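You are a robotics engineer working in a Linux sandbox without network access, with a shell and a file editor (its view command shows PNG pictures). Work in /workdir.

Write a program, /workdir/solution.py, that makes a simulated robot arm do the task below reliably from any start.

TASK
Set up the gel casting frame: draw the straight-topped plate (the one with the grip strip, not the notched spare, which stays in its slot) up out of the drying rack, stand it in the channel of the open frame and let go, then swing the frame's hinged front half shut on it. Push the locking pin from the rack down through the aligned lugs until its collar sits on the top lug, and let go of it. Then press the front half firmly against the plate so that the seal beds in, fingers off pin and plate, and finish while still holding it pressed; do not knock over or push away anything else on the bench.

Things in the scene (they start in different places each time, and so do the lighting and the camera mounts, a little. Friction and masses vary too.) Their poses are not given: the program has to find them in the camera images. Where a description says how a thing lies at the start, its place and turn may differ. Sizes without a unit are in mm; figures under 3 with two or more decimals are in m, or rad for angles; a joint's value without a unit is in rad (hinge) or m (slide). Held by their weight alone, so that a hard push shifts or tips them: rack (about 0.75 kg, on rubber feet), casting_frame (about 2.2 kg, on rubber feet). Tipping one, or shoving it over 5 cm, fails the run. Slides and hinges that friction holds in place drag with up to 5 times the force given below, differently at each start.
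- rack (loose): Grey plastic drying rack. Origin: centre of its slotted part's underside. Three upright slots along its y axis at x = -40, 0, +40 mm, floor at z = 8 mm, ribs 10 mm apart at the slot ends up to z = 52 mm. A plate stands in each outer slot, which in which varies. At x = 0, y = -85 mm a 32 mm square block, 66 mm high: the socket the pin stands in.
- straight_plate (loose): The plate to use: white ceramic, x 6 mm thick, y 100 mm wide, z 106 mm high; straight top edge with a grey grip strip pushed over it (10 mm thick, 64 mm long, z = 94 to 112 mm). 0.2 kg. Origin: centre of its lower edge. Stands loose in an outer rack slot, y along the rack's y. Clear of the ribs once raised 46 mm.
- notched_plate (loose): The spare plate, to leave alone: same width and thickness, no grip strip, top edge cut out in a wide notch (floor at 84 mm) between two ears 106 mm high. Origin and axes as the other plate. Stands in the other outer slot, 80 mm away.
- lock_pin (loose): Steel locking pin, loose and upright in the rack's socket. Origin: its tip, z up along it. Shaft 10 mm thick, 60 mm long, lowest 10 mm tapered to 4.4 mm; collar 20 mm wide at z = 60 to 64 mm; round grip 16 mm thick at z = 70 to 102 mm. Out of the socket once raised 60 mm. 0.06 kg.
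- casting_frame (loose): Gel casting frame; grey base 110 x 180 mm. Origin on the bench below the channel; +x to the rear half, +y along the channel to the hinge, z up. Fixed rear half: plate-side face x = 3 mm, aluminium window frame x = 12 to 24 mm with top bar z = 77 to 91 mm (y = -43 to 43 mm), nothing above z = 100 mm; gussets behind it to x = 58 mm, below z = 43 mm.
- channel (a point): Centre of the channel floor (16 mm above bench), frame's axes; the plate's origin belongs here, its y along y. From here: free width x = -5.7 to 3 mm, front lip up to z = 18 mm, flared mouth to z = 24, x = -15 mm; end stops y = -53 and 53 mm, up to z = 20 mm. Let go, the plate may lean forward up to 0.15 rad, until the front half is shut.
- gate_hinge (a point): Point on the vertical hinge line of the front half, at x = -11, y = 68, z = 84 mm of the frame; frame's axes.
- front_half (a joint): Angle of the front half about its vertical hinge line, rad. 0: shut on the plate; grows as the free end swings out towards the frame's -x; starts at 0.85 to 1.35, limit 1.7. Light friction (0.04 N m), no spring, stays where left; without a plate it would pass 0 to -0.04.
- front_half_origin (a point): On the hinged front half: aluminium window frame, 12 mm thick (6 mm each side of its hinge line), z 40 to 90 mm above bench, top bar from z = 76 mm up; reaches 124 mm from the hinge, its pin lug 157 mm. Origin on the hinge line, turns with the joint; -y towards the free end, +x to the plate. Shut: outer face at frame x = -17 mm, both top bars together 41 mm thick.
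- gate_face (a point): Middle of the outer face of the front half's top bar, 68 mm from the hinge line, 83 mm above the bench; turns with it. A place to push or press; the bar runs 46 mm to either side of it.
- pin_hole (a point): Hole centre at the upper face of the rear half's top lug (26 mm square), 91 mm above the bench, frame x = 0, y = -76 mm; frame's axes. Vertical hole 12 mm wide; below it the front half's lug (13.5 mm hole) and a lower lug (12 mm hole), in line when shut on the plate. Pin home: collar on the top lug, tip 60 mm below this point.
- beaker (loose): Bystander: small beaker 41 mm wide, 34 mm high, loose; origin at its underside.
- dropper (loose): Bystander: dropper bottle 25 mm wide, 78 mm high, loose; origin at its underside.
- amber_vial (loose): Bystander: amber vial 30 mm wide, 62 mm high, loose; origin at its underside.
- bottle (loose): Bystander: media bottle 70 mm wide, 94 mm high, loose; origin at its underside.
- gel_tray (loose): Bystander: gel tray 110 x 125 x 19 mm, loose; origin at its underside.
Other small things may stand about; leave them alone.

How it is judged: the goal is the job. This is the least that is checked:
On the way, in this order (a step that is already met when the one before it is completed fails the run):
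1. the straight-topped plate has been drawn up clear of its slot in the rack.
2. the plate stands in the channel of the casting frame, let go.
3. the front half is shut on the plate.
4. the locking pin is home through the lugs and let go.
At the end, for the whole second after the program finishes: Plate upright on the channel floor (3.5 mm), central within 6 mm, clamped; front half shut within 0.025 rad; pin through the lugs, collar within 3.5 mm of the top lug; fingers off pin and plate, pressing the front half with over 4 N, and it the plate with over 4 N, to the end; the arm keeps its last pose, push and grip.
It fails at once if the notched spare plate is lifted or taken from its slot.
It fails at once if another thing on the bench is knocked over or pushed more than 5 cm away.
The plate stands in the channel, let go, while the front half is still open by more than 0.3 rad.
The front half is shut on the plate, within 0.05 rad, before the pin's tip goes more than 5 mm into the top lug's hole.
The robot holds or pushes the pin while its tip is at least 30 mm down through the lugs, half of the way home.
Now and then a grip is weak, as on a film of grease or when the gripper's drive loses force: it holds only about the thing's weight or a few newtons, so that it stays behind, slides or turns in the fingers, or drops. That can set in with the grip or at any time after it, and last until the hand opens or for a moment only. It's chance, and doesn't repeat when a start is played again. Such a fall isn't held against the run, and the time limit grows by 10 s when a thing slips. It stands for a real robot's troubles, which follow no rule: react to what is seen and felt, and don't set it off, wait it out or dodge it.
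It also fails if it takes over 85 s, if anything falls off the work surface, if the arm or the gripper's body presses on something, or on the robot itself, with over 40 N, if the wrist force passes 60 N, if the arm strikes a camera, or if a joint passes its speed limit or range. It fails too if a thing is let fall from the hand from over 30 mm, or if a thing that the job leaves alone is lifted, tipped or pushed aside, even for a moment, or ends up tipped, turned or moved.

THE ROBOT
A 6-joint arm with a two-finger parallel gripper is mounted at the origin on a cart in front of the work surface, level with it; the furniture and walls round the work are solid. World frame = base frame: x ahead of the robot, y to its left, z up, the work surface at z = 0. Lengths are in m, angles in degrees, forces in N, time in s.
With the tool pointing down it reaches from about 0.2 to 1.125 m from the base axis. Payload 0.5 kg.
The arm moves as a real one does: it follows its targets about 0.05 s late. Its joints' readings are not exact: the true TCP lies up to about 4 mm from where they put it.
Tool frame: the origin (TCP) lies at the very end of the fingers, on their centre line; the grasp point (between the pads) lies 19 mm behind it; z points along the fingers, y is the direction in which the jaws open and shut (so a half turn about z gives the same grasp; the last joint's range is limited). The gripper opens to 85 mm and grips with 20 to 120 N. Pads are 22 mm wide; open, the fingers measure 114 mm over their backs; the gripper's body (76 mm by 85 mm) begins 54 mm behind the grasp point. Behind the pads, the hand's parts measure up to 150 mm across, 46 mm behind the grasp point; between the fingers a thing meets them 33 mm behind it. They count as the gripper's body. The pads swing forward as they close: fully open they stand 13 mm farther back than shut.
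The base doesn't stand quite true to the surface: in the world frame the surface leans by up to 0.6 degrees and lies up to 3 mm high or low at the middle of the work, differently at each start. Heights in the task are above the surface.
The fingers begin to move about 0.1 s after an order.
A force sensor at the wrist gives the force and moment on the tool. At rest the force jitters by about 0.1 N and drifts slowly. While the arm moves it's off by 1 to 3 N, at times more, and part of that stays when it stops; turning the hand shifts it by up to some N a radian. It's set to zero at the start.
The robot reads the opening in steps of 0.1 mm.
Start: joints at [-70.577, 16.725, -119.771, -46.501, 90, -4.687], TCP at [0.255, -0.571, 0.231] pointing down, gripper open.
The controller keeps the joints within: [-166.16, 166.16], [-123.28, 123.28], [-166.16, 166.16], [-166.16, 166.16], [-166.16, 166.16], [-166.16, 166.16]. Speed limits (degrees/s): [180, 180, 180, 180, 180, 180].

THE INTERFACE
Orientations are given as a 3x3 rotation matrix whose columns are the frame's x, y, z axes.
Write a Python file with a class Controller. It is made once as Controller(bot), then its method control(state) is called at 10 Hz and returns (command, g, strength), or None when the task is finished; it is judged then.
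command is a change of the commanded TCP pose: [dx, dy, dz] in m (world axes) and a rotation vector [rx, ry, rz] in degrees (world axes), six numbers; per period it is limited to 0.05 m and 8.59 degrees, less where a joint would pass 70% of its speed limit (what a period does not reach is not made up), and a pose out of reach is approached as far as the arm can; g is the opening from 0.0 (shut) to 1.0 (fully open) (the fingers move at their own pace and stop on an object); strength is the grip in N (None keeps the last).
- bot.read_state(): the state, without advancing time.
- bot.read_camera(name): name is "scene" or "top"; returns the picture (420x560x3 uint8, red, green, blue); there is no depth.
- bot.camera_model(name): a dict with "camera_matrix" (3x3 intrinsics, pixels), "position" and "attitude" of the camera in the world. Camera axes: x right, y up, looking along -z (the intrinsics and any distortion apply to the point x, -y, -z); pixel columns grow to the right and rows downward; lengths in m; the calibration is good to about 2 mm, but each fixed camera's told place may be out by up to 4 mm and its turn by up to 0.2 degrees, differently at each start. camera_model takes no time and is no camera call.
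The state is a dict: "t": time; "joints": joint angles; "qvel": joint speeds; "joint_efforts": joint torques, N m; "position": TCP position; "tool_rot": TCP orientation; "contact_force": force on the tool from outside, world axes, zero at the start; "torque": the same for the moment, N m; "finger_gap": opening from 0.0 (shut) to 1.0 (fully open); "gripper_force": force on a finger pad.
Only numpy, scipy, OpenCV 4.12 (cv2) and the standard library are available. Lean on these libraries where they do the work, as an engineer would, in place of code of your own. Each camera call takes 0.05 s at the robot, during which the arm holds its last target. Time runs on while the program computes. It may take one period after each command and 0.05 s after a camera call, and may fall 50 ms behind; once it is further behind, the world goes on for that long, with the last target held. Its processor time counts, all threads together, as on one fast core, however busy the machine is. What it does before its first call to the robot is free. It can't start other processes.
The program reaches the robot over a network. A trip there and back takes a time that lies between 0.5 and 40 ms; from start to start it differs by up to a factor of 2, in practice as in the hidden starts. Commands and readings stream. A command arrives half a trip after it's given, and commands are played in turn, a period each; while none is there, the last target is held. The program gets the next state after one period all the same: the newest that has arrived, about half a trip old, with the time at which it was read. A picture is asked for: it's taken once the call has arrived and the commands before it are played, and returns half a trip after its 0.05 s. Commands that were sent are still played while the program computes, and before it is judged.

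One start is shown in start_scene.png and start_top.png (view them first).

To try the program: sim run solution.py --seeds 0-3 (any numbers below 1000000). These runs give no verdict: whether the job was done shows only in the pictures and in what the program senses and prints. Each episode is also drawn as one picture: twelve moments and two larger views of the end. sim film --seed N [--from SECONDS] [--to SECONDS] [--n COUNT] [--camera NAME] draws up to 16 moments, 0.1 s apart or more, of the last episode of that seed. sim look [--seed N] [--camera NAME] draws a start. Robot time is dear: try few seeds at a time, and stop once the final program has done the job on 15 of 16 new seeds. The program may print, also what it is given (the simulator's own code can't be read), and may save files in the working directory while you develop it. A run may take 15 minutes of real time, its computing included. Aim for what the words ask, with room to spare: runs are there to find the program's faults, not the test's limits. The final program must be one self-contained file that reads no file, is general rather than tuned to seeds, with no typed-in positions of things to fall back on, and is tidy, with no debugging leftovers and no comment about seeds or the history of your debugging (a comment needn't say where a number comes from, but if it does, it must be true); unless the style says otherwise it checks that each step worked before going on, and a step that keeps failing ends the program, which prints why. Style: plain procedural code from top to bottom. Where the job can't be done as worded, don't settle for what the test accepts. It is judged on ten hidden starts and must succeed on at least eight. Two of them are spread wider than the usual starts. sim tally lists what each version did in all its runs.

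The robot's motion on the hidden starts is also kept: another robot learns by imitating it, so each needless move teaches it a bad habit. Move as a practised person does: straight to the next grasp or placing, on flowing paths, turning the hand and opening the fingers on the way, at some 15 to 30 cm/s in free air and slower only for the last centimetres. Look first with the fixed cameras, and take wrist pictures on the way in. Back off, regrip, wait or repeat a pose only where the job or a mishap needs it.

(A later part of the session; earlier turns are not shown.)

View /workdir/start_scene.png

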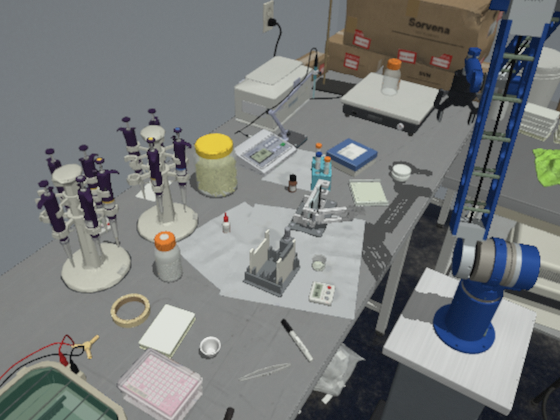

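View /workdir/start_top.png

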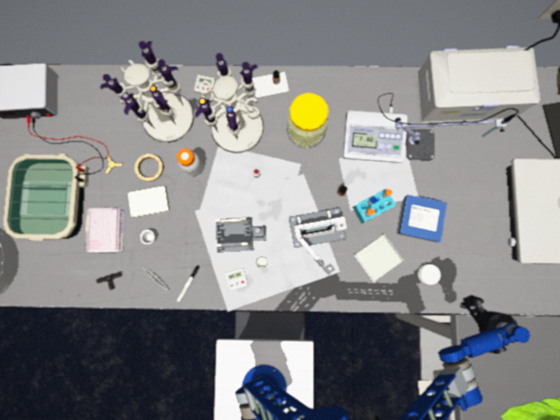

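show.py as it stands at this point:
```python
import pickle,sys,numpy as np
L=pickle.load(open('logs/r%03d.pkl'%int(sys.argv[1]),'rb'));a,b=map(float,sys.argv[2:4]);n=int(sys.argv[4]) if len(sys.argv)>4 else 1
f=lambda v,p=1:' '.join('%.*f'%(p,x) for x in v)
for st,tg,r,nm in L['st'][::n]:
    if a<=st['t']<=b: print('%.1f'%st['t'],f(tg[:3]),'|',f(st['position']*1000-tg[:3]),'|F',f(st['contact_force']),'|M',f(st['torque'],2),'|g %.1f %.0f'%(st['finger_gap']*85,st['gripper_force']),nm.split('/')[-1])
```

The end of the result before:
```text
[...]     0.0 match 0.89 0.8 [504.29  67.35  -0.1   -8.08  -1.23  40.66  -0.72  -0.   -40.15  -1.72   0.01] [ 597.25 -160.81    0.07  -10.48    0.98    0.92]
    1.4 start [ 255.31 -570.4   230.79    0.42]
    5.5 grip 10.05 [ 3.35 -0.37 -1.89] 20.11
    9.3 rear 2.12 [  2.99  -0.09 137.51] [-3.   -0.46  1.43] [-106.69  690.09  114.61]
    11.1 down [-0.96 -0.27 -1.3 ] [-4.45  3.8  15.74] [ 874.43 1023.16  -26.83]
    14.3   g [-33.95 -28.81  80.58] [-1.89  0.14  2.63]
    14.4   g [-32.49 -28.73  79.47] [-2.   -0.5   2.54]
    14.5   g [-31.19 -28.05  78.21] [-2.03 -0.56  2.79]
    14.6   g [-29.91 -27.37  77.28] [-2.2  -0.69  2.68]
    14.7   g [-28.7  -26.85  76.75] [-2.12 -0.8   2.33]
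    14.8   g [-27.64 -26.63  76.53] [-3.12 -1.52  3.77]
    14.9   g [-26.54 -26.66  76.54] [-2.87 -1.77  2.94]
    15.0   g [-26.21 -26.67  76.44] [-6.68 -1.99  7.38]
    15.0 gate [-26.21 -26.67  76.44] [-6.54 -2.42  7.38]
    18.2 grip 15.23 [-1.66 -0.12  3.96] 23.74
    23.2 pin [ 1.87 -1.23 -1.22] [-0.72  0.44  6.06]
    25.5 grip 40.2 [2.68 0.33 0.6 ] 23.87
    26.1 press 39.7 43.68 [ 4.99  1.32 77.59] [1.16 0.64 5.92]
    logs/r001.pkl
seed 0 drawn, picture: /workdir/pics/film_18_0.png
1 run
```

View /workdir/pics/film_18_0.png

```bash
cd /workdir; python3 show.py 1 4.5 27
```

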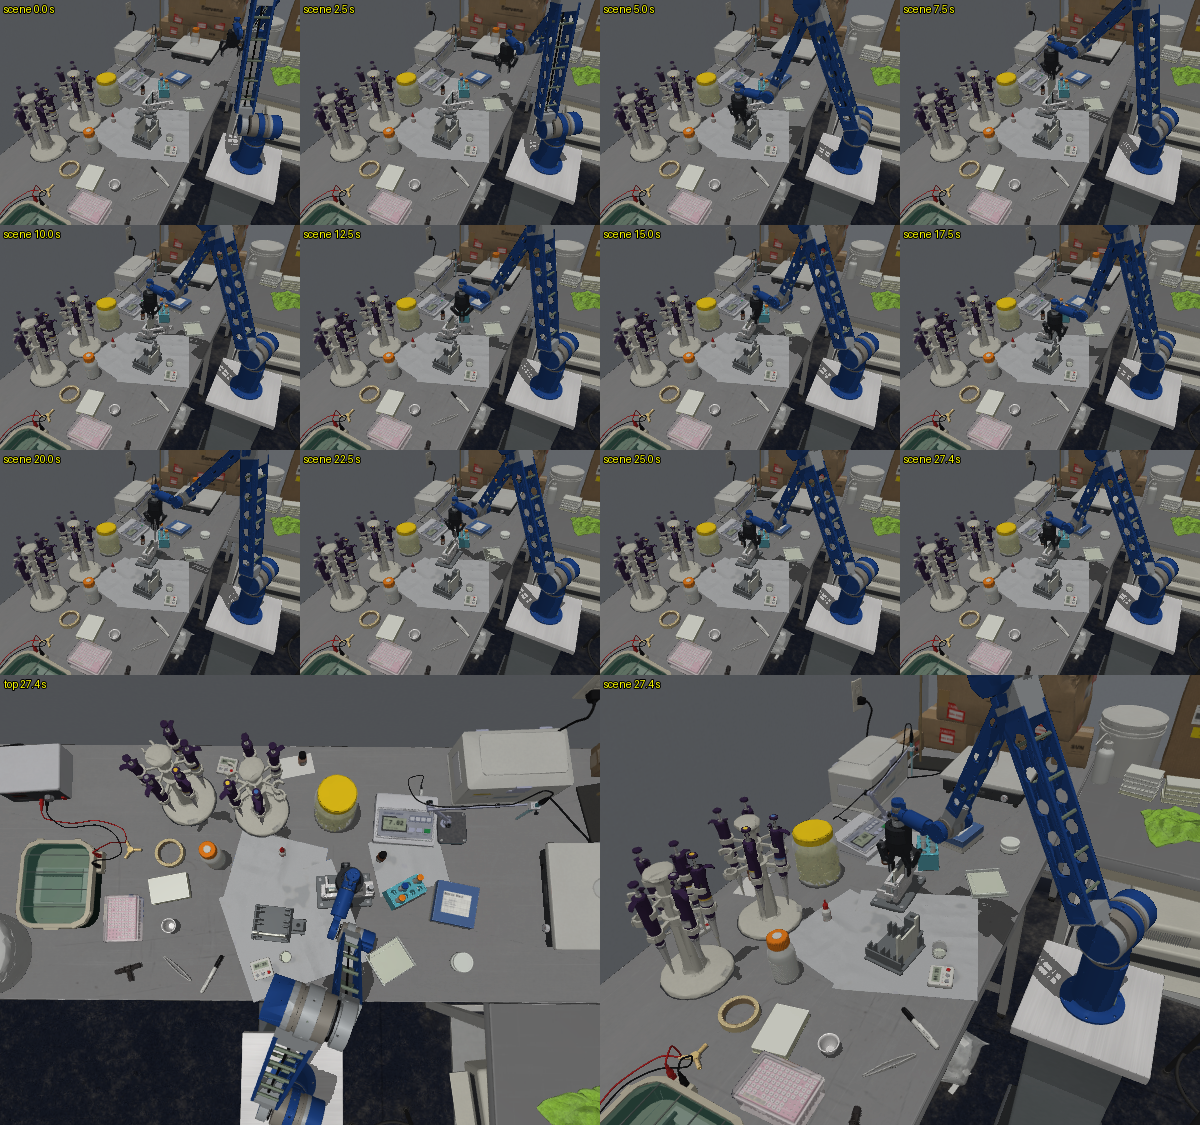

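```text
4.5 539.9 62.7 117.6 | 2.4 0.4 21.7 |F 2.7 -1.2 -1.1 |M -0.04 -0.08 -0.00 |g 38.0 0 travel
4.6 539.9 62.7 109.7 | 2.0 0.4 17.9 |F 3.1 -1.0 -0.3 |M -0.04 -0.08 0.00 |g 38.0 0 travel
4.7 539.9 62.7 101.9 | 2.0 0.4 17.0 |F 2.6 -1.9 0.3 |M -0.04 -0.09 -0.00 |g 38.0 0 travel
4.8 539.9 62.7 94.4 | 1.4 0.4 15.4 |F 2.5 -1.5 -0.4 |M -0.03 -0.09 0.00 |g 38.0 0 travel
4.9 539.9 62.7 91.0 | 0.8 0.4 9.7 |F 3.1 -1.6 0.2 |M -0.04 -0.09 0.00 |g 38.0 0 travel
5.0 539.9 62.7 91.0 | -0.1 0.3 2.3 |F 3.0 -1.6 -0.4 |M -0.03 -0.07 -0.01 |g 38.0 0 shift
5.1 539.9 62.7 91.0 | -0.3 0.3 -0.2 |F 2.6 -1.3 -0.5 |M -0.03 -0.10 0.00 |g 38.0 0 shift
5.2 539.9 62.7 91.0 | -0.2 0.3 -0.2 |F 2.7 -1.3 -0.2 |M -0.04 -0.11 -0.00 |g 26.0 0 shift
5.3 539.9 62.7 91.0 | -0.3 0.3 -0.2 |F 1.9 -0.8 -1.2 |M 0.02 0.02 -0.00 |g 11.1 0 shift
5.4 540.3 62.7 91.0 | -0.1 0.3 0.2 |F 6.1 -1.8 -2.3 |M -0.13 -0.89 0.15 |g 10.1 20 shift
5.5 540.6 62.6 93.9 | -0.5 0.4 -2.8 |F 6.0 -1.8 -2.3 |M -0.11 -0.86 0.14 |g 10.1 20 shift
5.6 541.1 62.6 99.3 | -1.1 0.4 -8.3 |F 6.7 -1.2 -0.6 |M -0.04 -0.98 0.15 |g 9.6 32 shift
5.7 541.4 62.6 107.3 | -3.7 0.4 -15.6 |F 5.0 -1.6 -3.4 |M -0.05 -0.68 0.12 |g 9.4 43 shift
5.8 541.5 62.6 117.7 | -4.3 0.4 -19.8 |F 4.7 -1.5 -2.9 |M -0.06 -0.47 0.07 |g 9.2 57 shift
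5.9 541.5 62.6 129.7 | -3.9 0.4 -21.6 |F 2.6 -2.2 -2.0 |M -0.03 -0.09 -0.01 |g 9.0 68 shift
6.0 541.5 62.6 141.7 | -2.8 0.4 -20.9 |F 3.6 -0.7 -1.6 |M -0.03 -0.12 -0.00 |g 8.9 79 shift
6.1 541.5 62.6 156.9 | -2.4 0.4 -23.3 |F 3.1 -0.8 -1.8 |M -0.03 -0.11 0.01 |g 8.9 79 travel
6.2 541.5 62.6 178.9 | -2.7 0.4 -32.2 |F 2.4 -1.4 -2.3 |M -0.03 -0.09 0.00 |g 8.9 79 travel
6.3 541.8 61.0 203.7 | -3.6 2.0 -40.0 |F 1.6 -2.4 -3.0 |M -0.03 -0.09 -0.01 |g 8.9 79 travel
6.4 543.5 52.4 221.2 | -5.0 10.4 -34.3 |F 2.4 -1.1 -3.4 |M -0.03 -0.11 -0.01 |g 8.9 79 travel
6.5 546.6 36.3 231.7 | -6.3 22.7 -21.2 |F 1.5 -0.9 -1.8 |M 0.02 -0.11 -0.01 |g 8.9 79 travel
6.6 551.1 12.5 235.0 | -8.2 35.3 -8.8 |F 2.2 -1.0 -1.7 |M 0.04 -0.10 0.01 |g 8.9 79 travel
6.7 556.3 -14.3 235.0 | -9.6 43.1 -1.1 |F 4.2 -0.6 -0.5 |M 0.04 -0.10 -0.00 |g 8.9 79 travel
6.8 561.5 -41.0 235.0 | -10.4 44.7 2.1 |F 2.2 -1.3 -2.8 |M -0.00 -0.08 -0.01 |g 8.9 79 travel
6.9 566.6 -67.8 235.0 | -10.3 44.5 4.7 |F 1.7 -0.9 -0.3 |M -0.03 -0.09 -0.01 |g 8.9 79 travel
7.0 571.8 -94.6 235.0 | -10.3 44.4 5.3 |F 2.4 -0.7 -1.5 |M -0.02 -0.07 0.00 |g 8.9 79 travel
7.1 576.9 -121.3 234.8 | -10.2 44.4 5.7 |F 2.7 -0.3 -1.2 |M -0.02 -0.06 -0.00 |g 8.9 79 travel
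7.2 581.2 -143.6 231.4 | -9.2 40.0 9.2 |F 1.6 -0.8 -1.7 |M -0.01 -0.08 0.00 |g 8.9 79 travel
7.3 583.9 -157.3 223.4 | -6.7 28.5 16.3 |F 2.1 -1.0 -1.9 |M -0.06 -0.10 -0.00 |g 8.9 79 travel
7.4 584.6 -161.0 210.6 | -4.2 13.3 23.7 |F 1.9 -0.8 -0.7 |M -0.08 -0.08 -0.00 |g 8.9 80 travel
7.5 584.6 -161.0 196.1 | -1.1 2.9 28.6 |F 1.2 -0.9 -1.9 |M -0.06 -0.01 0.00 |g 8.9 80 travel
7.6 584.6 -161.0 187.8 | 2.8 -0.6 24.6 |F 2.4 -0.9 -2.0 |M -0.06 -0.13 -0.00 |g 8.9 80 travel
7.7 584.6 -161.0 180.9 | 2.0 -0.2 17.3 |F 1.7 -0.2 -3.1 |M -0.00 -0.04 -0.00 |g 8.9 80 travel
7.8 584.6 -161.0 174.0 | 1.4 -0.0 14.6 |F 2.2 -0.1 -2.0 |M -0.01 -0.06 -0.01 |g 8.9 80 travel
7.9 584.6 -161.0 167.1 | 1.2 0.1 13.6 |F 2.0 -0.0 -1.5 |M -0.01 -0.08 -0.01 |g 8.9 80 travel
8.0 584.6 -161.0 161.0 | 0.8 0.2 11.8 |F 1.4 -0.8 -2.0 |M -0.01 -0.07 -0.00 |g 8.9 80 travel
8.1 585.6 -161.0 158.0 | -0.6 0.3 7.3 |F 2.0 -0.5 -1.7 |M -0.02 -0.06 -0.01 |g 8.9 80 shift
8.2 586.6 -160.9 155.0 | -1.7 0.3 4.7 |F 1.4 -0.4 -2.3 |M -0.01 -0.05 0.01 |g 8.9 80 shift
8.3 587.6 -160.8 152.0 | -1.8 -0.1 4.7 |F 2.2 -0.8 -1.9 |M -0.02 -0.06 -0.01 |g 8.9 80 shift
8.4 588.6 -160.8 149.0 | -2.0 -0.5 4.8 |F 1.8 -0.8 -1.6 |M -0.03 -0.07 -0.00 |g 8.9 80 shift
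8.5 589.6 -160.7 146.0 | -2.3 -0.8 4.8 |F 2.0 -0.6 -2.0 |M -0.02 -0.07 0.01 |g 8.9 80 shift
8.6 590.6 -160.6 143.0 | -2.7 -1.1 4.6 |F 2.1 -0.9 -2.2 |M -0.02 -0.07 -0.00 |g 8.9 80 shift
8.7 591.6 -160.6 140.0 | -3.0 -1.4 4.5 |F 1.9 -1.0 -1.8 |M -0.02 -0.07 0.01 |g 8.9 80 shift
8.8 592.6 -160.5 137.0 | -3.4 -1.7 4.3 |F 2.2 -0.6 -2.1 |M -0.02 -0.07 0.00 |g 8.9 80 shift
8.9 593.6 -160.5 137.0 | -3.7 -1.7 1.1 |F 1.9 -1.0 -2.1 |M -0.02 -0.09 -0.01 |g 8.9 80 shift
9.0 594.6 -160.4 137.0 | -4.2 -1.0 -1.4 |F 1.6 -0.9 -2.3 |M -0.02 -0.05 0.00 |g 8.9 80 shift
9.1 595.6 -160.3 137.0 | -3.0 -0.7 -0.5 |F 1.5 -0.8 -2.0 |M -0.01 -0.07 -0.01 |g 8.9 80 shift
9.2 596.6 -160.3 137.0 | -1.8 -0.6 0.5 |F 2.0 -0.9 -2.1 |M -0.00 -0.03 0.02 |g 8.9 80 shift
9.3 593.5 -160.8 135.0 | 2.1 0.0 2.5 |F -0.8 -1.5 -0.3 |M -0.12 0.62 0.11 |g 8.9 80 move_plate
9.4 593.2 -160.8 132.5 | 2.5 0.1 4.7 |F -0.6 -1.1 -0.5 |M -0.09 0.57 0.11 |g 8.9 80 shift
9.5 592.6 -160.8 131.7 | 3.5 -0.0 4.7 |F -2.5 -1.1 1.0 |M -0.01 1.06 0.19 |g 8.9 80 shift
9.6 592.4 -160.8 129.2 | 3.0 0.2 5.0 |F 0.4 -1.3 -0.5 |M -0.06 0.43 0.07 |g 8.9 80 shift
9.7 592.4 -160.8 126.7 | 2.5 0.5 5.8 |F 1.4 -0.8 -1.4 |M -0.01 0.09 0.02 |g 8.9 80 shift
9.8 592.4 -160.8 124.2 | 2.0 0.9 5.4 |F 1.9 -0.6 -1.9 |M -0.03 -0.07 0.00 |g 8.9 80 shift
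9.9 592.4 -160.8 121.7 | 1.3 1.1 4.8 |F 1.6 -0.4 -2.2 |M -0.02 -0.06 -0.00 |g 8.9 80 shift
10.0 592.4 -160.8 119.2 | 0.9 1.3 4.5 |F 1.9 -0.4 -2.2 |M -0.03 -0.06 0.00 |g 8.9 80 shift
10.1 592.4 -160.8 116.7 | 0.7 1.3 4.4 |F 2.2 -0.4 -1.9 |M -0.00 -0.07 0.01 |g 8.9 80 shift
10.2 592.4 -160.8 114.2 | 0.4 0.8 4.4 |F 1.8 -0.4 -2.1 |M -0.01 -0.06 0.00 |g 8.9 80 shift
10.3 592.4 -160.8 111.7 | 0.3 0.3 4.4 |F 2.0 -0.9 -1.8 |M -0.03 -0.08 -0.00 |g 8.9 80 shift
10.4 592.4 -160.8 109.2 | 0.4 0.0 4.6 |F 2.1 -0.4 -1.7 |M -0.01 -0.18 0.03 |g 8.9 80 shift
10.5 592.4 -160.8 106.7 | 0.4 -0.1 4.6 |F 2.6 -0.7 -1.5 |M -0.01 -0.23 0.03 |g 8.9 80 shift
10.6 592.4 -160.8 104.2 | 0.3 -0.2 4.6 |F 3.0 -0.8 -1.6 |M -0.01 -0.26 0.02 |g 8.9 80 shift
10.7 592.4 -160.8 101.7 | 0.3 -0.2 4.6 |F 3.3 -0.8 -1.4 |M -0.00 -0.31 0.03 |g 8.9 80 shift
10.8 592.5 -160.8 99.2 | 0.2 -0.2 4.6 |F 2.5 -1.0 -1.6 |M -0.01 -0.34 0.05 |g 8.9 80 shift
10.9 592.6 -160.8 96.7 | 0.2 -0.2 4.6 |F 3.4 -0.7 -1.7 |M 0.00 -0.36 0.05 |g 8.9 80 shift
11.0 592.6 -160.8 94.2 | 0.1 -0.2 4.5 |F 3.3 -0.6 -2.0 |M -0.00 -0.39 0.04 |g 8.9 80 shift
11.1 592.6 -160.8 97.7 | 1.1 -0.2 0.0 |F -2.3 3.9 14.0 |M 0.79 1.01 -0.03 |g 8.9 82 shift
11.2 592.6 -160.8 97.7 | 1.5 -0.3 -0.0 |F -3.0 4.7 15.5 |M 0.88 1.21 -0.06 |g 8.9 82 let_go
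11.3 592.6 -160.8 97.7 | 0.2 -0.1 -1.1 |F 1.6 -1.5 -0.2 |M -0.05 -0.07 -0.01 |g 20.9 0 let_go
11.4 592.7 -160.8 101.1 | -0.2 0.0 -4.7 |F 1.9 -0.8 0.1 |M -0.02 -0.08 -0.00 |g 35.1 0 travel
11.5 593.0 -160.8 111.0 | -1.4 0.3 -15.2 |F 1.9 -0.7 -1.5 |M -0.01 -0.08 -0.01 |g 36.0 0 travel
11.6 593.4 -160.8 125.4 | -3.7 0.9 -25.9 |F 1.8 -0.8 -0.8 |M -0.03 -0.09 -0.01 |g 36.0 0 travel
11.7 593.7 -160.8 140.0 | -5.2 1.3 -28.7 |F 1.3 -1.3 -0.2 |M -0.02 -0.06 -0.00 |g 36.0 0 travel
11.8 593.4 -160.7 151.7 | -3.7 0.7 -24.2 |F 1.7 -0.8 0.2 |M -0.02 -0.07 -0.00 |g 36.0 0 travel
11.9 586.6 -158.4 156.2 | 3.8 -1.8 -14.2 |F 2.4 -1.2 -0.1 |M -0.02 -0.08 -0.01 |g 36.0 0 travel
12.0 574.0 -154.3 157.4 | 16.2 -5.9 -4.1 |F 2.5 -1.3 -0.7 |M -0.02 -0.09 -0.01 |g 24.0 0 travel
12.1 556.4 -148.5 156.4 | 27.7 -9.5 2.5 |F 2.5 -0.7 -0.2 |M -0.02 -0.11 0.00 |g 9.0 0 travel
12.2 536.1 -141.8 154.5 | 33.0 -10.7 4.2 |F 2.0 -1.5 1.2 |M -0.00 -0.07 -0.01 |g 0.0 0 travel
12.3 515.9 -135.1 152.1 | 34.1 -10.7 4.8 |F 0.8 0.1 -0.4 |M -0.00 -0.05 -0.00 |g 0.0 0 travel
12.4 499.6 -129.7 146.0 | 29.8 -9.3 8.6 |F -0.8 0.6 -1.1 |M 0.00 -0.01 -0.00 |g 0.0 0 travel
12.5 490.4 -126.7 135.4 | 20.3 -6.2 15.7 |F -0.7 1.4 -0.1 |M 0.01 0.01 0.00 |g 0.0 0 travel
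12.6 488.4 -126.1 119.8 | 8.8 -2.4 25.2 |F -0.7 1.4 1.1 |M 0.05 0.06 -0.00 |g 0.0 0 travel
12.7 488.4 -126.1 103.5 | 3.7 -0.7 32.4 |F -1.2 -0.6 0.7 |M 0.03 0.06 0.00 |g 0.0 0 travel
12.8 488.4 -126.1 91.5 | 3.3 -0.6 29.1 |F -1.3 0.5 0.2 |M 0.01 0.02 0.00 |g 0.0 0 travel
12.9 488.8 -126.8 80.3 | 2.9 0.1 24.8 |F -0.9 0.2 -0.8 |M 0.01 0.03 -0.00 |g 0.0 0 travel
13.0 490.3 -130.7 76.0 | 1.7 3.5 17.4 |F -0.5 -0.5 0.1 |M 0.02 0.02 0.00 |g 0.0 0 travel
13.1 493.4 -137.4 76.0 | -1.5 8.7 7.9 |F -0.3 0.8 -0.6 |M 0.02 0.01 0.01 |g 0.0 0 travel
13.2 498.5 -146.2 76.0 | -7.6 13.7 3.8 |F -1.9 0.6 -0.1 |M 0.04 0.09 0.00 |g 0.0 0 travel
13.3 504.9 -154.9 76.0 | -10.1 14.8 4.4 |F -1.0 0.4 -0.7 |M 0.04 0.07 0.01 |g 0.0 0 travel
13.4 512.2 -162.8 76.0 | -11.9 13.9 4.6 |F -2.7 0.6 0.1 |M 0.09 0.25 0.00 |g 0.0 0 travel
13.5 520.3 -169.8 76.0 | -13.6 12.4 4.6 |F -5.2 0.3 -0.2 |M -0.01 0.41 0.01 |g 0.0 1 travel
13.6 529.1 -175.9 76.0 | -15.0 10.8 4.6 |F -5.6 -0.3 -1.2 |M -0.07 0.43 -0.00 |g 0.0 1 travel
13.7 538.5 -181.0 76.0 | -16.1 9.1 4.7 |F -6.0 -1.3 -0.5 |M -0.10 0.45 0.01 |g 0.0 1 travel
13.8 548.3 -184.9 76.0 | -16.8 7.3 4.7 |F -7.2 -3.0 0.6 |M -0.15 0.45 0.02 |g 0.0 1 travel
13.9 556.3 -187.2 76.0 | -15.0 4.9 4.8 |F -7.5 -2.9 -0.2 |M -0.17 0.45 0.02 |g 0.0 1 travel
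14.0 561.4 -188.4 76.0 | -11.2 2.2 4.9 |F -6.9 -0.2 0.8 |M 0.14 0.33 0.04 |g -0.0 0 travel
14.1 563.8 -188.8 76.0 | -6.8 -0.3 5.0 |F -6.9 -0.8 0.8 |M 0.10 0.34 0.05 |g -0.0 0 travel
14.2 564.8 -188.8 76.0 | -4.0 -2.0 5.1 |F -6.8 -1.3 0.0 |M 0.09 0.37 0.06 |g -0.0 0 shift
14.3 565.8 -188.7 76.0 | -3.0 -3.0 4.6 |F -7.0 -2.0 0.9 |M -0.01 0.36 0.05 |g -0.0 0 shift
14.4 566.8 -188.6 76.0 | -2.6 -2.9 3.5 |F -7.0 -3.3 0.8 |M -0.16 0.38 0.05 |g 0.0 0 shift
14.5 567.8 -188.6 76.0 | -2.3 -2.2 2.2 |F -7.1 -2.8 1.1 |M -0.17 0.39 0.06 |g -0.0 1 shift
14.6 568.8 -188.5 76.0 | -2.1 -1.5 1.3 |F -7.4 -3.0 0.9 |M -0.21 0.42 0.05 |g -0.0 1 shift
14.7 569.7 -188.5 76.0 | -1.9 -0.9 0.8 |F -7.3 -3.4 0.6 |M -0.23 0.40 0.05 |g -0.0 1 shift
14.8 570.7 -188.4 76.0 | -1.9 -0.7 0.5 |F -8.7 -4.4 2.0 |M -0.41 0.62 0.06 |g -0.0 1 shift
14.9 571.7 -188.3 76.0 | -1.8 -0.7 0.5 |F -8.4 -4.8 1.2 |M -0.46 0.56 0.04 |g -0.0 1 shift
15.0 568.0 -188.6 77.9 | 2.3 -0.5 -1.4 |F -13.2 -5.4 5.7 |M -0.57 1.43 0.06 |g -0.0 4 travel
15.1 561.8 -189.0 84.1 | 8.5 -0.1 -7.7 |F -13.2 -5.0 6.5 |M -0.52 1.43 0.08 |g -0.0 4 travel
15.2 559.8 -189.1 97.0 | 9.0 1.3 -19.5 |F -5.4 -2.7 -0.5 |M -0.07 0.15 0.05 |g -0.0 0 travel
15.3 559.8 -189.1 116.0 | 3.3 3.1 -31.3 |F -7.0 -2.4 -1.4 |M -0.07 0.23 0.06 |g 0.0 0 travel
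15.4 559.8 -189.1 137.2 | 0.4 3.6 -36.7 |F -6.0 -2.9 0.5 |M -0.09 0.21 0.06 |g 0.0 0 travel
15.5 559.3 -188.0 154.0 | -1.7 3.5 -34.3 |F -6.1 -2.8 0.4 |M -0.08 0.21 0.06 |g 0.0 0 travel
15.6 557.2 -182.4 164.9 | 0.9 -2.3 -24.5 |F -5.2 -3.2 0.7 |M -0.09 0.20 0.05 |g 12.0 0 travel
15.7 553.1 -171.9 170.5 | 3.9 -12.0 -14.7 |F -5.7 -2.8 0.7 |M -0.10 0.18 0.05 |g 26.9 0 travel
15.8 548.0 -158.6 171.4 | 8.3 -20.4 -4.9 |F -4.9 -2.1 0.8 |M -0.11 0.16 0.04 |g 39.7 0 travel
15.9 542.9 -145.1 171.5 | 10.4 -23.2 -0.2 |F -4.4 -1.8 0.2 |M -0.08 0.15 0.04 |g 40.0 0 travel
16.0 537.7 -131.7 171.7 | 9.0 -22.7 -1.1 |F -5.1 -1.1 0.7 |M -0.02 0.17 0.04 |g 40.0 0 travel
16.1 532.5 -118.2 171.8 | 8.8 -22.6 -1.5 |F -3.5 -0.9 -0.1 |M -0.03 0.13 0.02 |g 40.0 0 travel
16.2 527.3 -104.8 172.0 | 8.8 -22.5 -1.6 |F -3.7 -1.1 -1.0 |M -0.01 0.12 0.02 |g 40.0 0 travel
16.3 522.2 -91.4 172.1 | 8.9 -22.5 -1.5 |F -2.6 -1.1 -0.3 |M 0.00 0.09 0.01 |g 40.0 0 travel
16.4 517.0 -77.9 172.3 | 8.9 -22.4 -1.5 |F -3.4 -0.9 0.7 |M 0.01 0.07 0.01 |g 40.0 0 travel
16.5 511.8 -64.5 172.4 | 9.0 -22.4 -1.5 |F -1.3 0.1 0.4 |M 0.00 0.03 -0.01 |g 40.0 0 travel
16.6 506.7 -51.1 172.6 | 9.0 -22.4 -1.4 |F -1.3 -0.5 -0.1 |M -0.00 0.02 0.00 |g 40.0 0 travel
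16.7 501.5 -37.6 172.5 | 9.0 -22.4 -1.2 |F -0.7 0.7 -0.2 |M 0.02 0.00 -0.00 |g 40.0 0 travel
16.8 497.1 -26.1 168.3 | 8.3 -20.4 3.2 |F 1.2 0.3 0.2 |M -0.00 -0.03 -0.00 |g 40.0 0 travel
16.9 494.5 -19.3 158.1 | 6.5 -14.5 12.3 |F 2.7 -0.1 -0.1 |M 0.01 -0.06 -0.01 |g 40.0 0 travel
17.0 493.6 -17.2 142.2 | 4.3 -7.0 25.0 |F 1.5 -0.7 0.7 |M -0.00 -0.06 -0.00 |g 40.0 0 travel
17.1 493.6 -17.2 124.3 | 3.2 -2.1 32.8 |F 2.5 -0.3 1.4 |M 0.01 -0.07 -0.01 |g 40.0 0 travel
17.2 493.6 -17.2 113.0 | 2.8 -0.9 27.4 |F 2.3 -1.2 -0.1 |M -0.00 -0.06 -0.01 |g 40.0 0 travel
17.3 493.6 -17.2 105.1 | 2.1 -0.8 18.7 |F 0.9 -0.4 -0.7 |M -0.02 -0.05 -0.01 |g 40.0 0 travel
17.4 493.6 -17.2 97.1 | 2.1 -0.8 16.3 |F 1.5 -0.7 -0.3 |M -0.02 -0.08 -0.01 |g 40.0 0 travel
17.5 493.6 -17.2 89.2 | 2.1 -0.8 16.0 |F 2.0 -0.3 0.1 |M -0.01 -0.06 -0.01 |g 40.0 0 travel
17.6 493.6 -17.2 81.5 | 1.4 -0.7 14.8 |F 1.9 -0.3 -0.8 |M -0.01 -0.07 0.00 |g 40.0 0 travel
17.7 493.6 -17.2 78.0 | 0.8 -0.6 9.4 |F 1.1 -0.7 0.0 |M -0.02 -0.07 -0.01 |g 40.0 0 travel
17.8 493.6 -17.2 78.0 | -0.0 -0.5 2.2 |F 2.1 -1.0 0.0 |M -0.03 -0.06 0.00 |g 40.0 0 shift
17.9 493.6 -17.2 78.0 | -0.3 -0.1 -0.4 |F 1.9 -0.4 -0.4 |M -0.01 -0.07 -0.01 |g 40.0 0 shift
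18.0 493.6 -17.2 78.0 | -0.2 0.1 -0.3 |F 2.1 -0.5 0.0 |M -0.02 -0.08 -0.00 |g 28.0 0 shift
18.1 493.4 -17.2 78.0 | -0.2 0.2 -0.3 |F -0.7 -0.8 4.8 |M -0.01 0.44 0.00 |g 15.2 24 shift
18.2 493.3 -17.2 80.7 | -0.1 0.2 -3.0 |F 0.1 -0.8 4.0 |M -0.05 0.31 0.01 |g 15.2 24 shift
18.3 493.2 -17.2 85.9 | -0.1 0.2 -8.1 |F 1.1 -1.1 1.3 |M -0.07 0.17 -0.00 |g 15.0 32 shift
18.4 493.2 -17.2 93.6 | -1.6 0.4 -14.1 |F 2.3 -0.5 -1.2 |M -0.03 -0.13 0.00 |g 14.7 44 shift
18.5 493.5 -17.2 103.9 | -3.0 0.6 -18.0 |F 3.6 -1.3 -2.7 |M -0.12 -0.59 0.00 |g 14.4 55 shift
18.6 493.5 -17.2 115.9 | -3.5 0.7 -20.5 |F 1.8 -0.2 -1.6 |M -0.08 -0.27 -0.00 |g 14.2 67 shift
18.7 493.5 -17.2 127.9 | -3.5 0.7 -21.0 |F 2.8 -1.0 -1.4 |M -0.04 -0.17 0.00 |g 13.9 78 shift
18.8 493.5 -17.2 139.9 | -3.4 0.7 -20.6 |F 2.0 0.2 -0.5 |M -0.04 -0.10 -0.01 |g 13.9 78 shift
18.9 493.5 -17.2 151.9 | -3.4 0.7 -20.5 |F 2.1 -0.4 -0.8 |M -0.01 -0.09 0.01 |g 13.9 78 shift
19.0 493.5 -17.2 166.6 | -3.5 0.7 -23.3 |F 1.7 -1.5 -1.1 |M -0.03 -0.08 -0.01 |g 13.9 78 travel
19.1 493.5 -17.2 187.7 | -3.8 0.7 -31.9 |F 1.6 -1.0 -1.0 |M -0.01 -0.08 -0.00 |g 13.9 78 travel
19.2 494.7 -19.7 208.5 | -5.5 3.3 -36.2 |F 1.1 -0.9 -0.6 |M -0.01 -0.07 -0.01 |g 13.9 78 travel
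19.3 499.3 -29.1 222.5 | -9.1 12.6 -28.8 |F 0.9 -0.7 -0.6 |M -0.02 -0.07 0.02 |g 13.9 78 travel
19.4 507.3 -45.7 230.3 | -13.9 25.7 -17.3 |F 1.7 -0.5 -1.4 |M 0.02 -0.05 -0.01 |g 13.9 78 travel
19.5 518.5 -68.9 232.0 | -18.8 37.5 -6.9 |F 1.8 0.2 -0.1 |M 0.03 -0.05 -0.01 |g 13.9 78 travel
19.6 530.2 -93.0 232.0 | -20.5 42.4 1.2 |F 2.3 0.3 -1.0 |M 0.01 -0.04 -0.00 |g 13.9 78 travel
19.7 541.9 -117.2 232.0 | -20.2 42.6 4.4 |F 1.9 -0.8 -1.1 |M 0.00 -0.07 0.01 |g 13.9 78 travel
19.8 553.6 -141.4 232.0 | -20.3 42.5 4.5 |F 1.1 -0.1 -1.0 |M -0.01 -0.07 -0.00 |g 13.9 78 travel
19.9 565.3 -165.5 232.0 | -20.2 42.5 4.5 |F 0.1 -1.2 -0.6 |M -0.01 -0.08 -0.00 |g 13.9 78 travel
20.0 577.0 -189.7 232.0 | -20.0 42.6 4.6 |F 2.4 -0.4 -1.2 |M -0.01 -0.06 -0.00 |g 13.9 78 travel
20.1 587.9 -212.0 230.6 | -19.0 40.9 6.2 |F 2.6 -1.9 -1.1 |M -0.01 -0.06 -0.01 |g 13.9 78 travel
20.2 595.7 -228.2 225.6 | -15.1 33.5 11.0 |F 1.7 -1.2 0.1 |M -0.01 -0.07 0.00 |g 13.9 78 travel
20.3 599.4 -235.8 216.4 | -8.5 20.7 17.8 |F 2.4 -0.4 0.2 |M -0.04 -0.10 -0.00 |g 13.9 78 travel
20.4 599.7 -236.4 203.1 | -2.8 7.5 22.9 |F 2.1 -1.0 0.1 |M -0.06 -0.09 0.00 |g 13.9 78 travel
20.5 599.7 -236.4 194.3 | 0.7 1.2 20.0 |F 1.4 -1.4 -1.0 |M -0.05 -0.06 -0.01 |g 13.9 78 travel
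20.6 599.7 -236.4 189.2 | 2.4 -0.4 13.2 |F 2.8 -0.9 -1.0 |M -0.02 -0.09 -0.00 |g 13.9 78 travel
20.7 599.7 -236.4 184.4 | 1.2 -0.0 8.7 |F 2.3 -0.6 -1.6 |M -0.01 -0.07 -0.00 |g 13.9 78 travel
20.8 599.7 -236.4 179.6 | 0.8 -0.1 8.3 |F 1.8 -1.0 -0.4 |M -0.01 -0.06 0.01 |g 13.9 78 travel
20.9 599.7 -236.4 174.8 | 0.7 -0.2 8.4 |F 2.0 -0.7 -1.0 |M -0.01 -0.06 -0.00 |g 13.9 78 travel
21.0 599.7 -236.4 171.0 | 0.4 -0.2 7.3 |F 1.5 -0.9 -0.5 |M -0.02 -0.06 -0.00 |g 13.9 78 travel
21.1 599.7 -236.4 168.5 | 0.1 -0.1 5.2 |F 2.3 -0.6 -0.5 |M -0.01 -0.08 -0.00 |g 13.9 78 shift
21.2 599.7 -236.4 166.0 | -0.0 -0.1 4.2 |F 2.0 -0.7 -0.3 |M -0.01 -0.07 -0.00 |g 13.9 78 shift
21.3 599.7 -236.4 163.5 | 0.0 -0.2 4.4 |F 1.8 -0.2 -0.6 |M -0.01 -0.06 0.01 |g 13.9 78 shift
21.4 599.7 -236.4 161.0 | 0.1 -0.2 4.5 |F 2.0 -0.2 -0.5 |M -0.02 -0.07 0.00 |g 13.9 78 shift
21.5 599.7 -236.4 158.5 | 0.1 -0.2 4.5 |F 1.9 -0.6 -0.8 |M -0.02 -0.07 0.00 |g 13.9 78 shift
21.6 599.7 -236.4 156.0 | 0.0 -0.2 4.5 |F 2.2 -0.5 -0.5 |M -0.01 -0.09 0.00 |g 13.9 78 shift
21.7 599.7 -236.4 153.5 | 0.0 -0.2 4.4 |F 1.7 -0.8 -0.5 |M -0.02 -0.07 -0.00 |g 13.9 78 shift
21.8 599.7 -236.4 151.0 | 0.2 -0.3 4.6 |F 2.5 -0.7 -0.2 |M -0.08 -0.19 -0.00 |g 13.9 78 shift
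21.9 599.7 -236.4 148.5 | 0.5 -0.4 4.9 |F 2.8 -1.3 0.3 |M -0.18 -0.30 -0.00 |g 13.9 78 shift
22.0 599.9 -236.5 146.0 | 0.7 -0.5 5.2 |F 3.4 -1.4 0.2 |M -0.27 -0.50 -0.01 |g 13.9 78 shift
22.1 600.1 -236.7 141.0 | 0.5 -0.4 7.7 |F 4.0 -2.2 0.4 |M -0.33 -0.56 -0.01 |g 13.9 78 shift
22.2 600.3 -236.8 136.0 | 0.4 -0.3 9.2 |F 3.7 -1.6 -0.2 |M -0.29 -0.52 -0.01 |g 13.9 78 shift
22.3 600.6 -236.9 131.0 | 0.2 -0.2 8.8 |F 4.4 -1.4 -0.1 |M -0.32 -0.64 0.00 |g 13.9 78 shift
22.4 600.8 -237.1 126.0 | -0.0 -0.0 8.5 |F 4.0 -1.6 -0.0 |M -0.31 -0.61 -0.00 |g 13.9 78 shift
22.5 601.1 -237.2 121.0 | -0.2 0.1 8.2 |F 3.8 -1.9 0.2 |M -0.30 -0.56 0.00 |g 13.9 78 shift
22.6 601.2 -237.3 116.0 | -0.4 0.2 8.0 |F 3.0 -1.5 0.3 |M -0.26 -0.48 0.00 |g 13.9 78 shift
22.7 601.4 -237.4 111.0 | -0.5 0.2 7.9 |F 3.4 -1.3 0.1 |M -0.22 -0.41 0.00 |g 13.9 78 shift
22.8 601.5 -237.4 106.0 | -0.5 0.3 7.8 |F 3.1 -1.2 -0.5 |M -0.17 -0.38 -0.00 |g 13.9 78 shift
22.9 601.5 -237.5 104.0 | -0.5 0.3 4.8 |F 2.9 -0.7 -0.2 |M -0.15 -0.31 -0.01 |g 13.9 78 shift
23.0 601.6 -237.5 102.0 | -0.6 0.3 2.8 |F 2.7 -1.3 -0.5 |M -0.15 -0.36 -0.00 |g 13.9 78 shift
23.1 601.6 -237.5 100.0 | -0.5 0.3 2.9 |F 2.2 -0.7 -0.3 |M -0.08 -0.20 -0.00 |g 13.9 78 shift
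23.2 601.6 -237.5 101.8 | 0.0 0.0 0.0 |F 0.6 -0.1 5.6 |M 0.08 0.11 -0.01 |g 13.9 79 shift
23.3 601.6 -237.5 101.8 | 0.4 -0.2 -0.0 |F 1.2 -0.2 5.9 |M 0.07 0.03 0.00 |g 13.9 79 let_go
23.4 601.6 -237.5 101.8 | 0.0 -0.0 -0.4 |F 2.0 -0.7 0.4 |M -0.03 -0.08 0.00 |g 26.0 0 let_go
23.5 601.4 -237.4 104.5 | -0.1 0.0 -3.4 |F 1.9 -0.3 -0.1 |M -0.00 -0.06 -0.00 |g 39.5 0 travel
23.6 600.7 -237.1 112.5 | -0.0 0.0 -11.8 |F 2.3 -0.6 0.2 |M -0.03 -0.09 -0.01 |g 40.0 0 travel
23.7 599.7 -236.6 125.0 | -0.7 0.2 -22.9 |F 1.2 -0.7 -0.6 |M -0.03 -0.09 -0.01 |g 40.0 0 travel
23.8 599.7 -236.5 137.6 | -2.5 0.7 -25.8 |F 2.8 -0.1 -0.9 |M -0.02 -0.08 0.01 |g 40.0 0 travel
23.9 599.6 -230.7 145.3 | -3.5 -4.6 -19.2 |F 2.1 -0.3 -0.5 |M -0.01 -0.05 0.00 |g 40.0 0 travel
24.0 599.3 -216.1 149.1 | -1.9 -19.6 -8.8 |F 1.6 -1.7 0.7 |M -0.08 -0.07 -0.01 |g 51.9 0 travel
24.1 598.9 -194.9 149.9 | 0.6 -34.4 -0.6 |F 2.0 -0.9 0.3 |M -0.08 -0.07 -0.01 |g 61.9 0 travel
24.2 598.5 -175.0 146.7 | 2.7 -37.1 6.5 |F 2.3 -1.3 0.7 |M -0.06 -0.09 -0.01 |g 62.0 0 travel
24.3 598.3 -163.5 138.3 | 1.2 -25.3 12.7 |F 2.5 -0.5 -0.0 |M -0.01 -0.07 -0.00 |g 62.0 0 travel
24.4 598.2 -160.5 124.7 | 0.8 -9.7 22.6 |F 1.5 0.1 0.5 |M 0.04 -0.04 0.01 |g 62.0 0 travel
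24.5 598.2 -160.5 110.7 | 1.8 -1.0 29.0 |F 1.9 -1.0 0.6 |M 0.03 -0.07 -0.00 |g 62.0 0 travel
24.6 598.2 -160.5 102.2 | 1.5 0.8 23.3 |F 1.8 -0.6 0.9 |M -0.00 -0.06 0.00 |g 62.0 0 travel
24.7 598.2 -160.5 94.7 | 1.1 1.0 17.5 |F 1.4 -0.6 -0.4 |M -0.02 -0.05 -0.00 |g 62.0 0 travel
24.8 598.2 -160.5 87.3 | 1.1 1.0 15.4 |F 1.3 -0.7 0.1 |M -0.02 -0.07 0.00 |g 62.0 0 travel
24.9 598.2 -160.5 80.1 | 1.0 1.0 14.0 |F 1.8 -0.3 -0.1 |M -0.01 -0.06 -0.00 |g 62.0 0 travel
25.0 598.2 -160.5 77.0 | 0.7 1.1 8.7 |F 1.4 -1.0 -0.2 |M -0.02 -0.08 -0.01 |g 62.0 0 travel
25.1 598.2 -160.5 77.0 | 0.2 1.3 1.9 |F 1.7 -0.5 -0.6 |M -0.02 -0.06 0.00 |g 62.0 0 shift
25.2 598.2 -160.5 77.0 | 0.0 1.4 -0.3 |F 2.0 -0.6 -0.2 |M -0.01 -0.07 -0.00 |g 62.0 0 shift
25.3 598.2 -160.5 77.0 | 0.1 1.3 -0.2 |F 2.0 -0.7 0.0 |M -0.03 -0.07 -0.01 |g 50.2 0 shift
25.4 598.4 -160.5 77.0 | 1.2 1.4 0.5 |F 6.7 -0.1 1.4 |M 0.12 -0.55 0.17 |g 40.2 24 shift
25.5 598.7 -160.4 77.0 | 0.9 1.3 0.5 |F 7.2 -0.3 0.4 |M 0.06 -0.68 0.16 |g 40.2 24 shift
25.6 598.7 -160.4 77.0 | 0.9 1.3 0.6 |F 5.1 0.2 5.0 |M 0.16 -0.19 0.20 |g 39.7 44 shift
25.7 598.7 -160.4 77.0 | 0.9 1.3 0.6 |F 5.2 0.4 5.1 |M 0.17 -0.19 0.19 |g 39.7 44 shift
25.8 598.8 -160.3 77.0 | 0.8 1.3 0.6 |F 5.6 0.2 5.5 |M 0.14 -0.32 0.19 |g 39.7 44 shift
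25.9 598.9 -160.3 77.0 | 0.7 1.2 0.6 |F 5.7 0.3 5.7 |M 0.14 -0.34 0.19 |g 39.7 44 shift
26.0 598.9 -160.3 77.0 | 0.7 1.2 0.6 |F 5.8 0.2 5.6 |M 0.15 -0.33 0.20 |g 39.7 44 shift
26.1 598.9 -160.3 77.0 | 0.7 1.2 0.6 |F 5.7 0.2 5.7 |M 0.13 -0.33 0.19 |g 39.7 44
```

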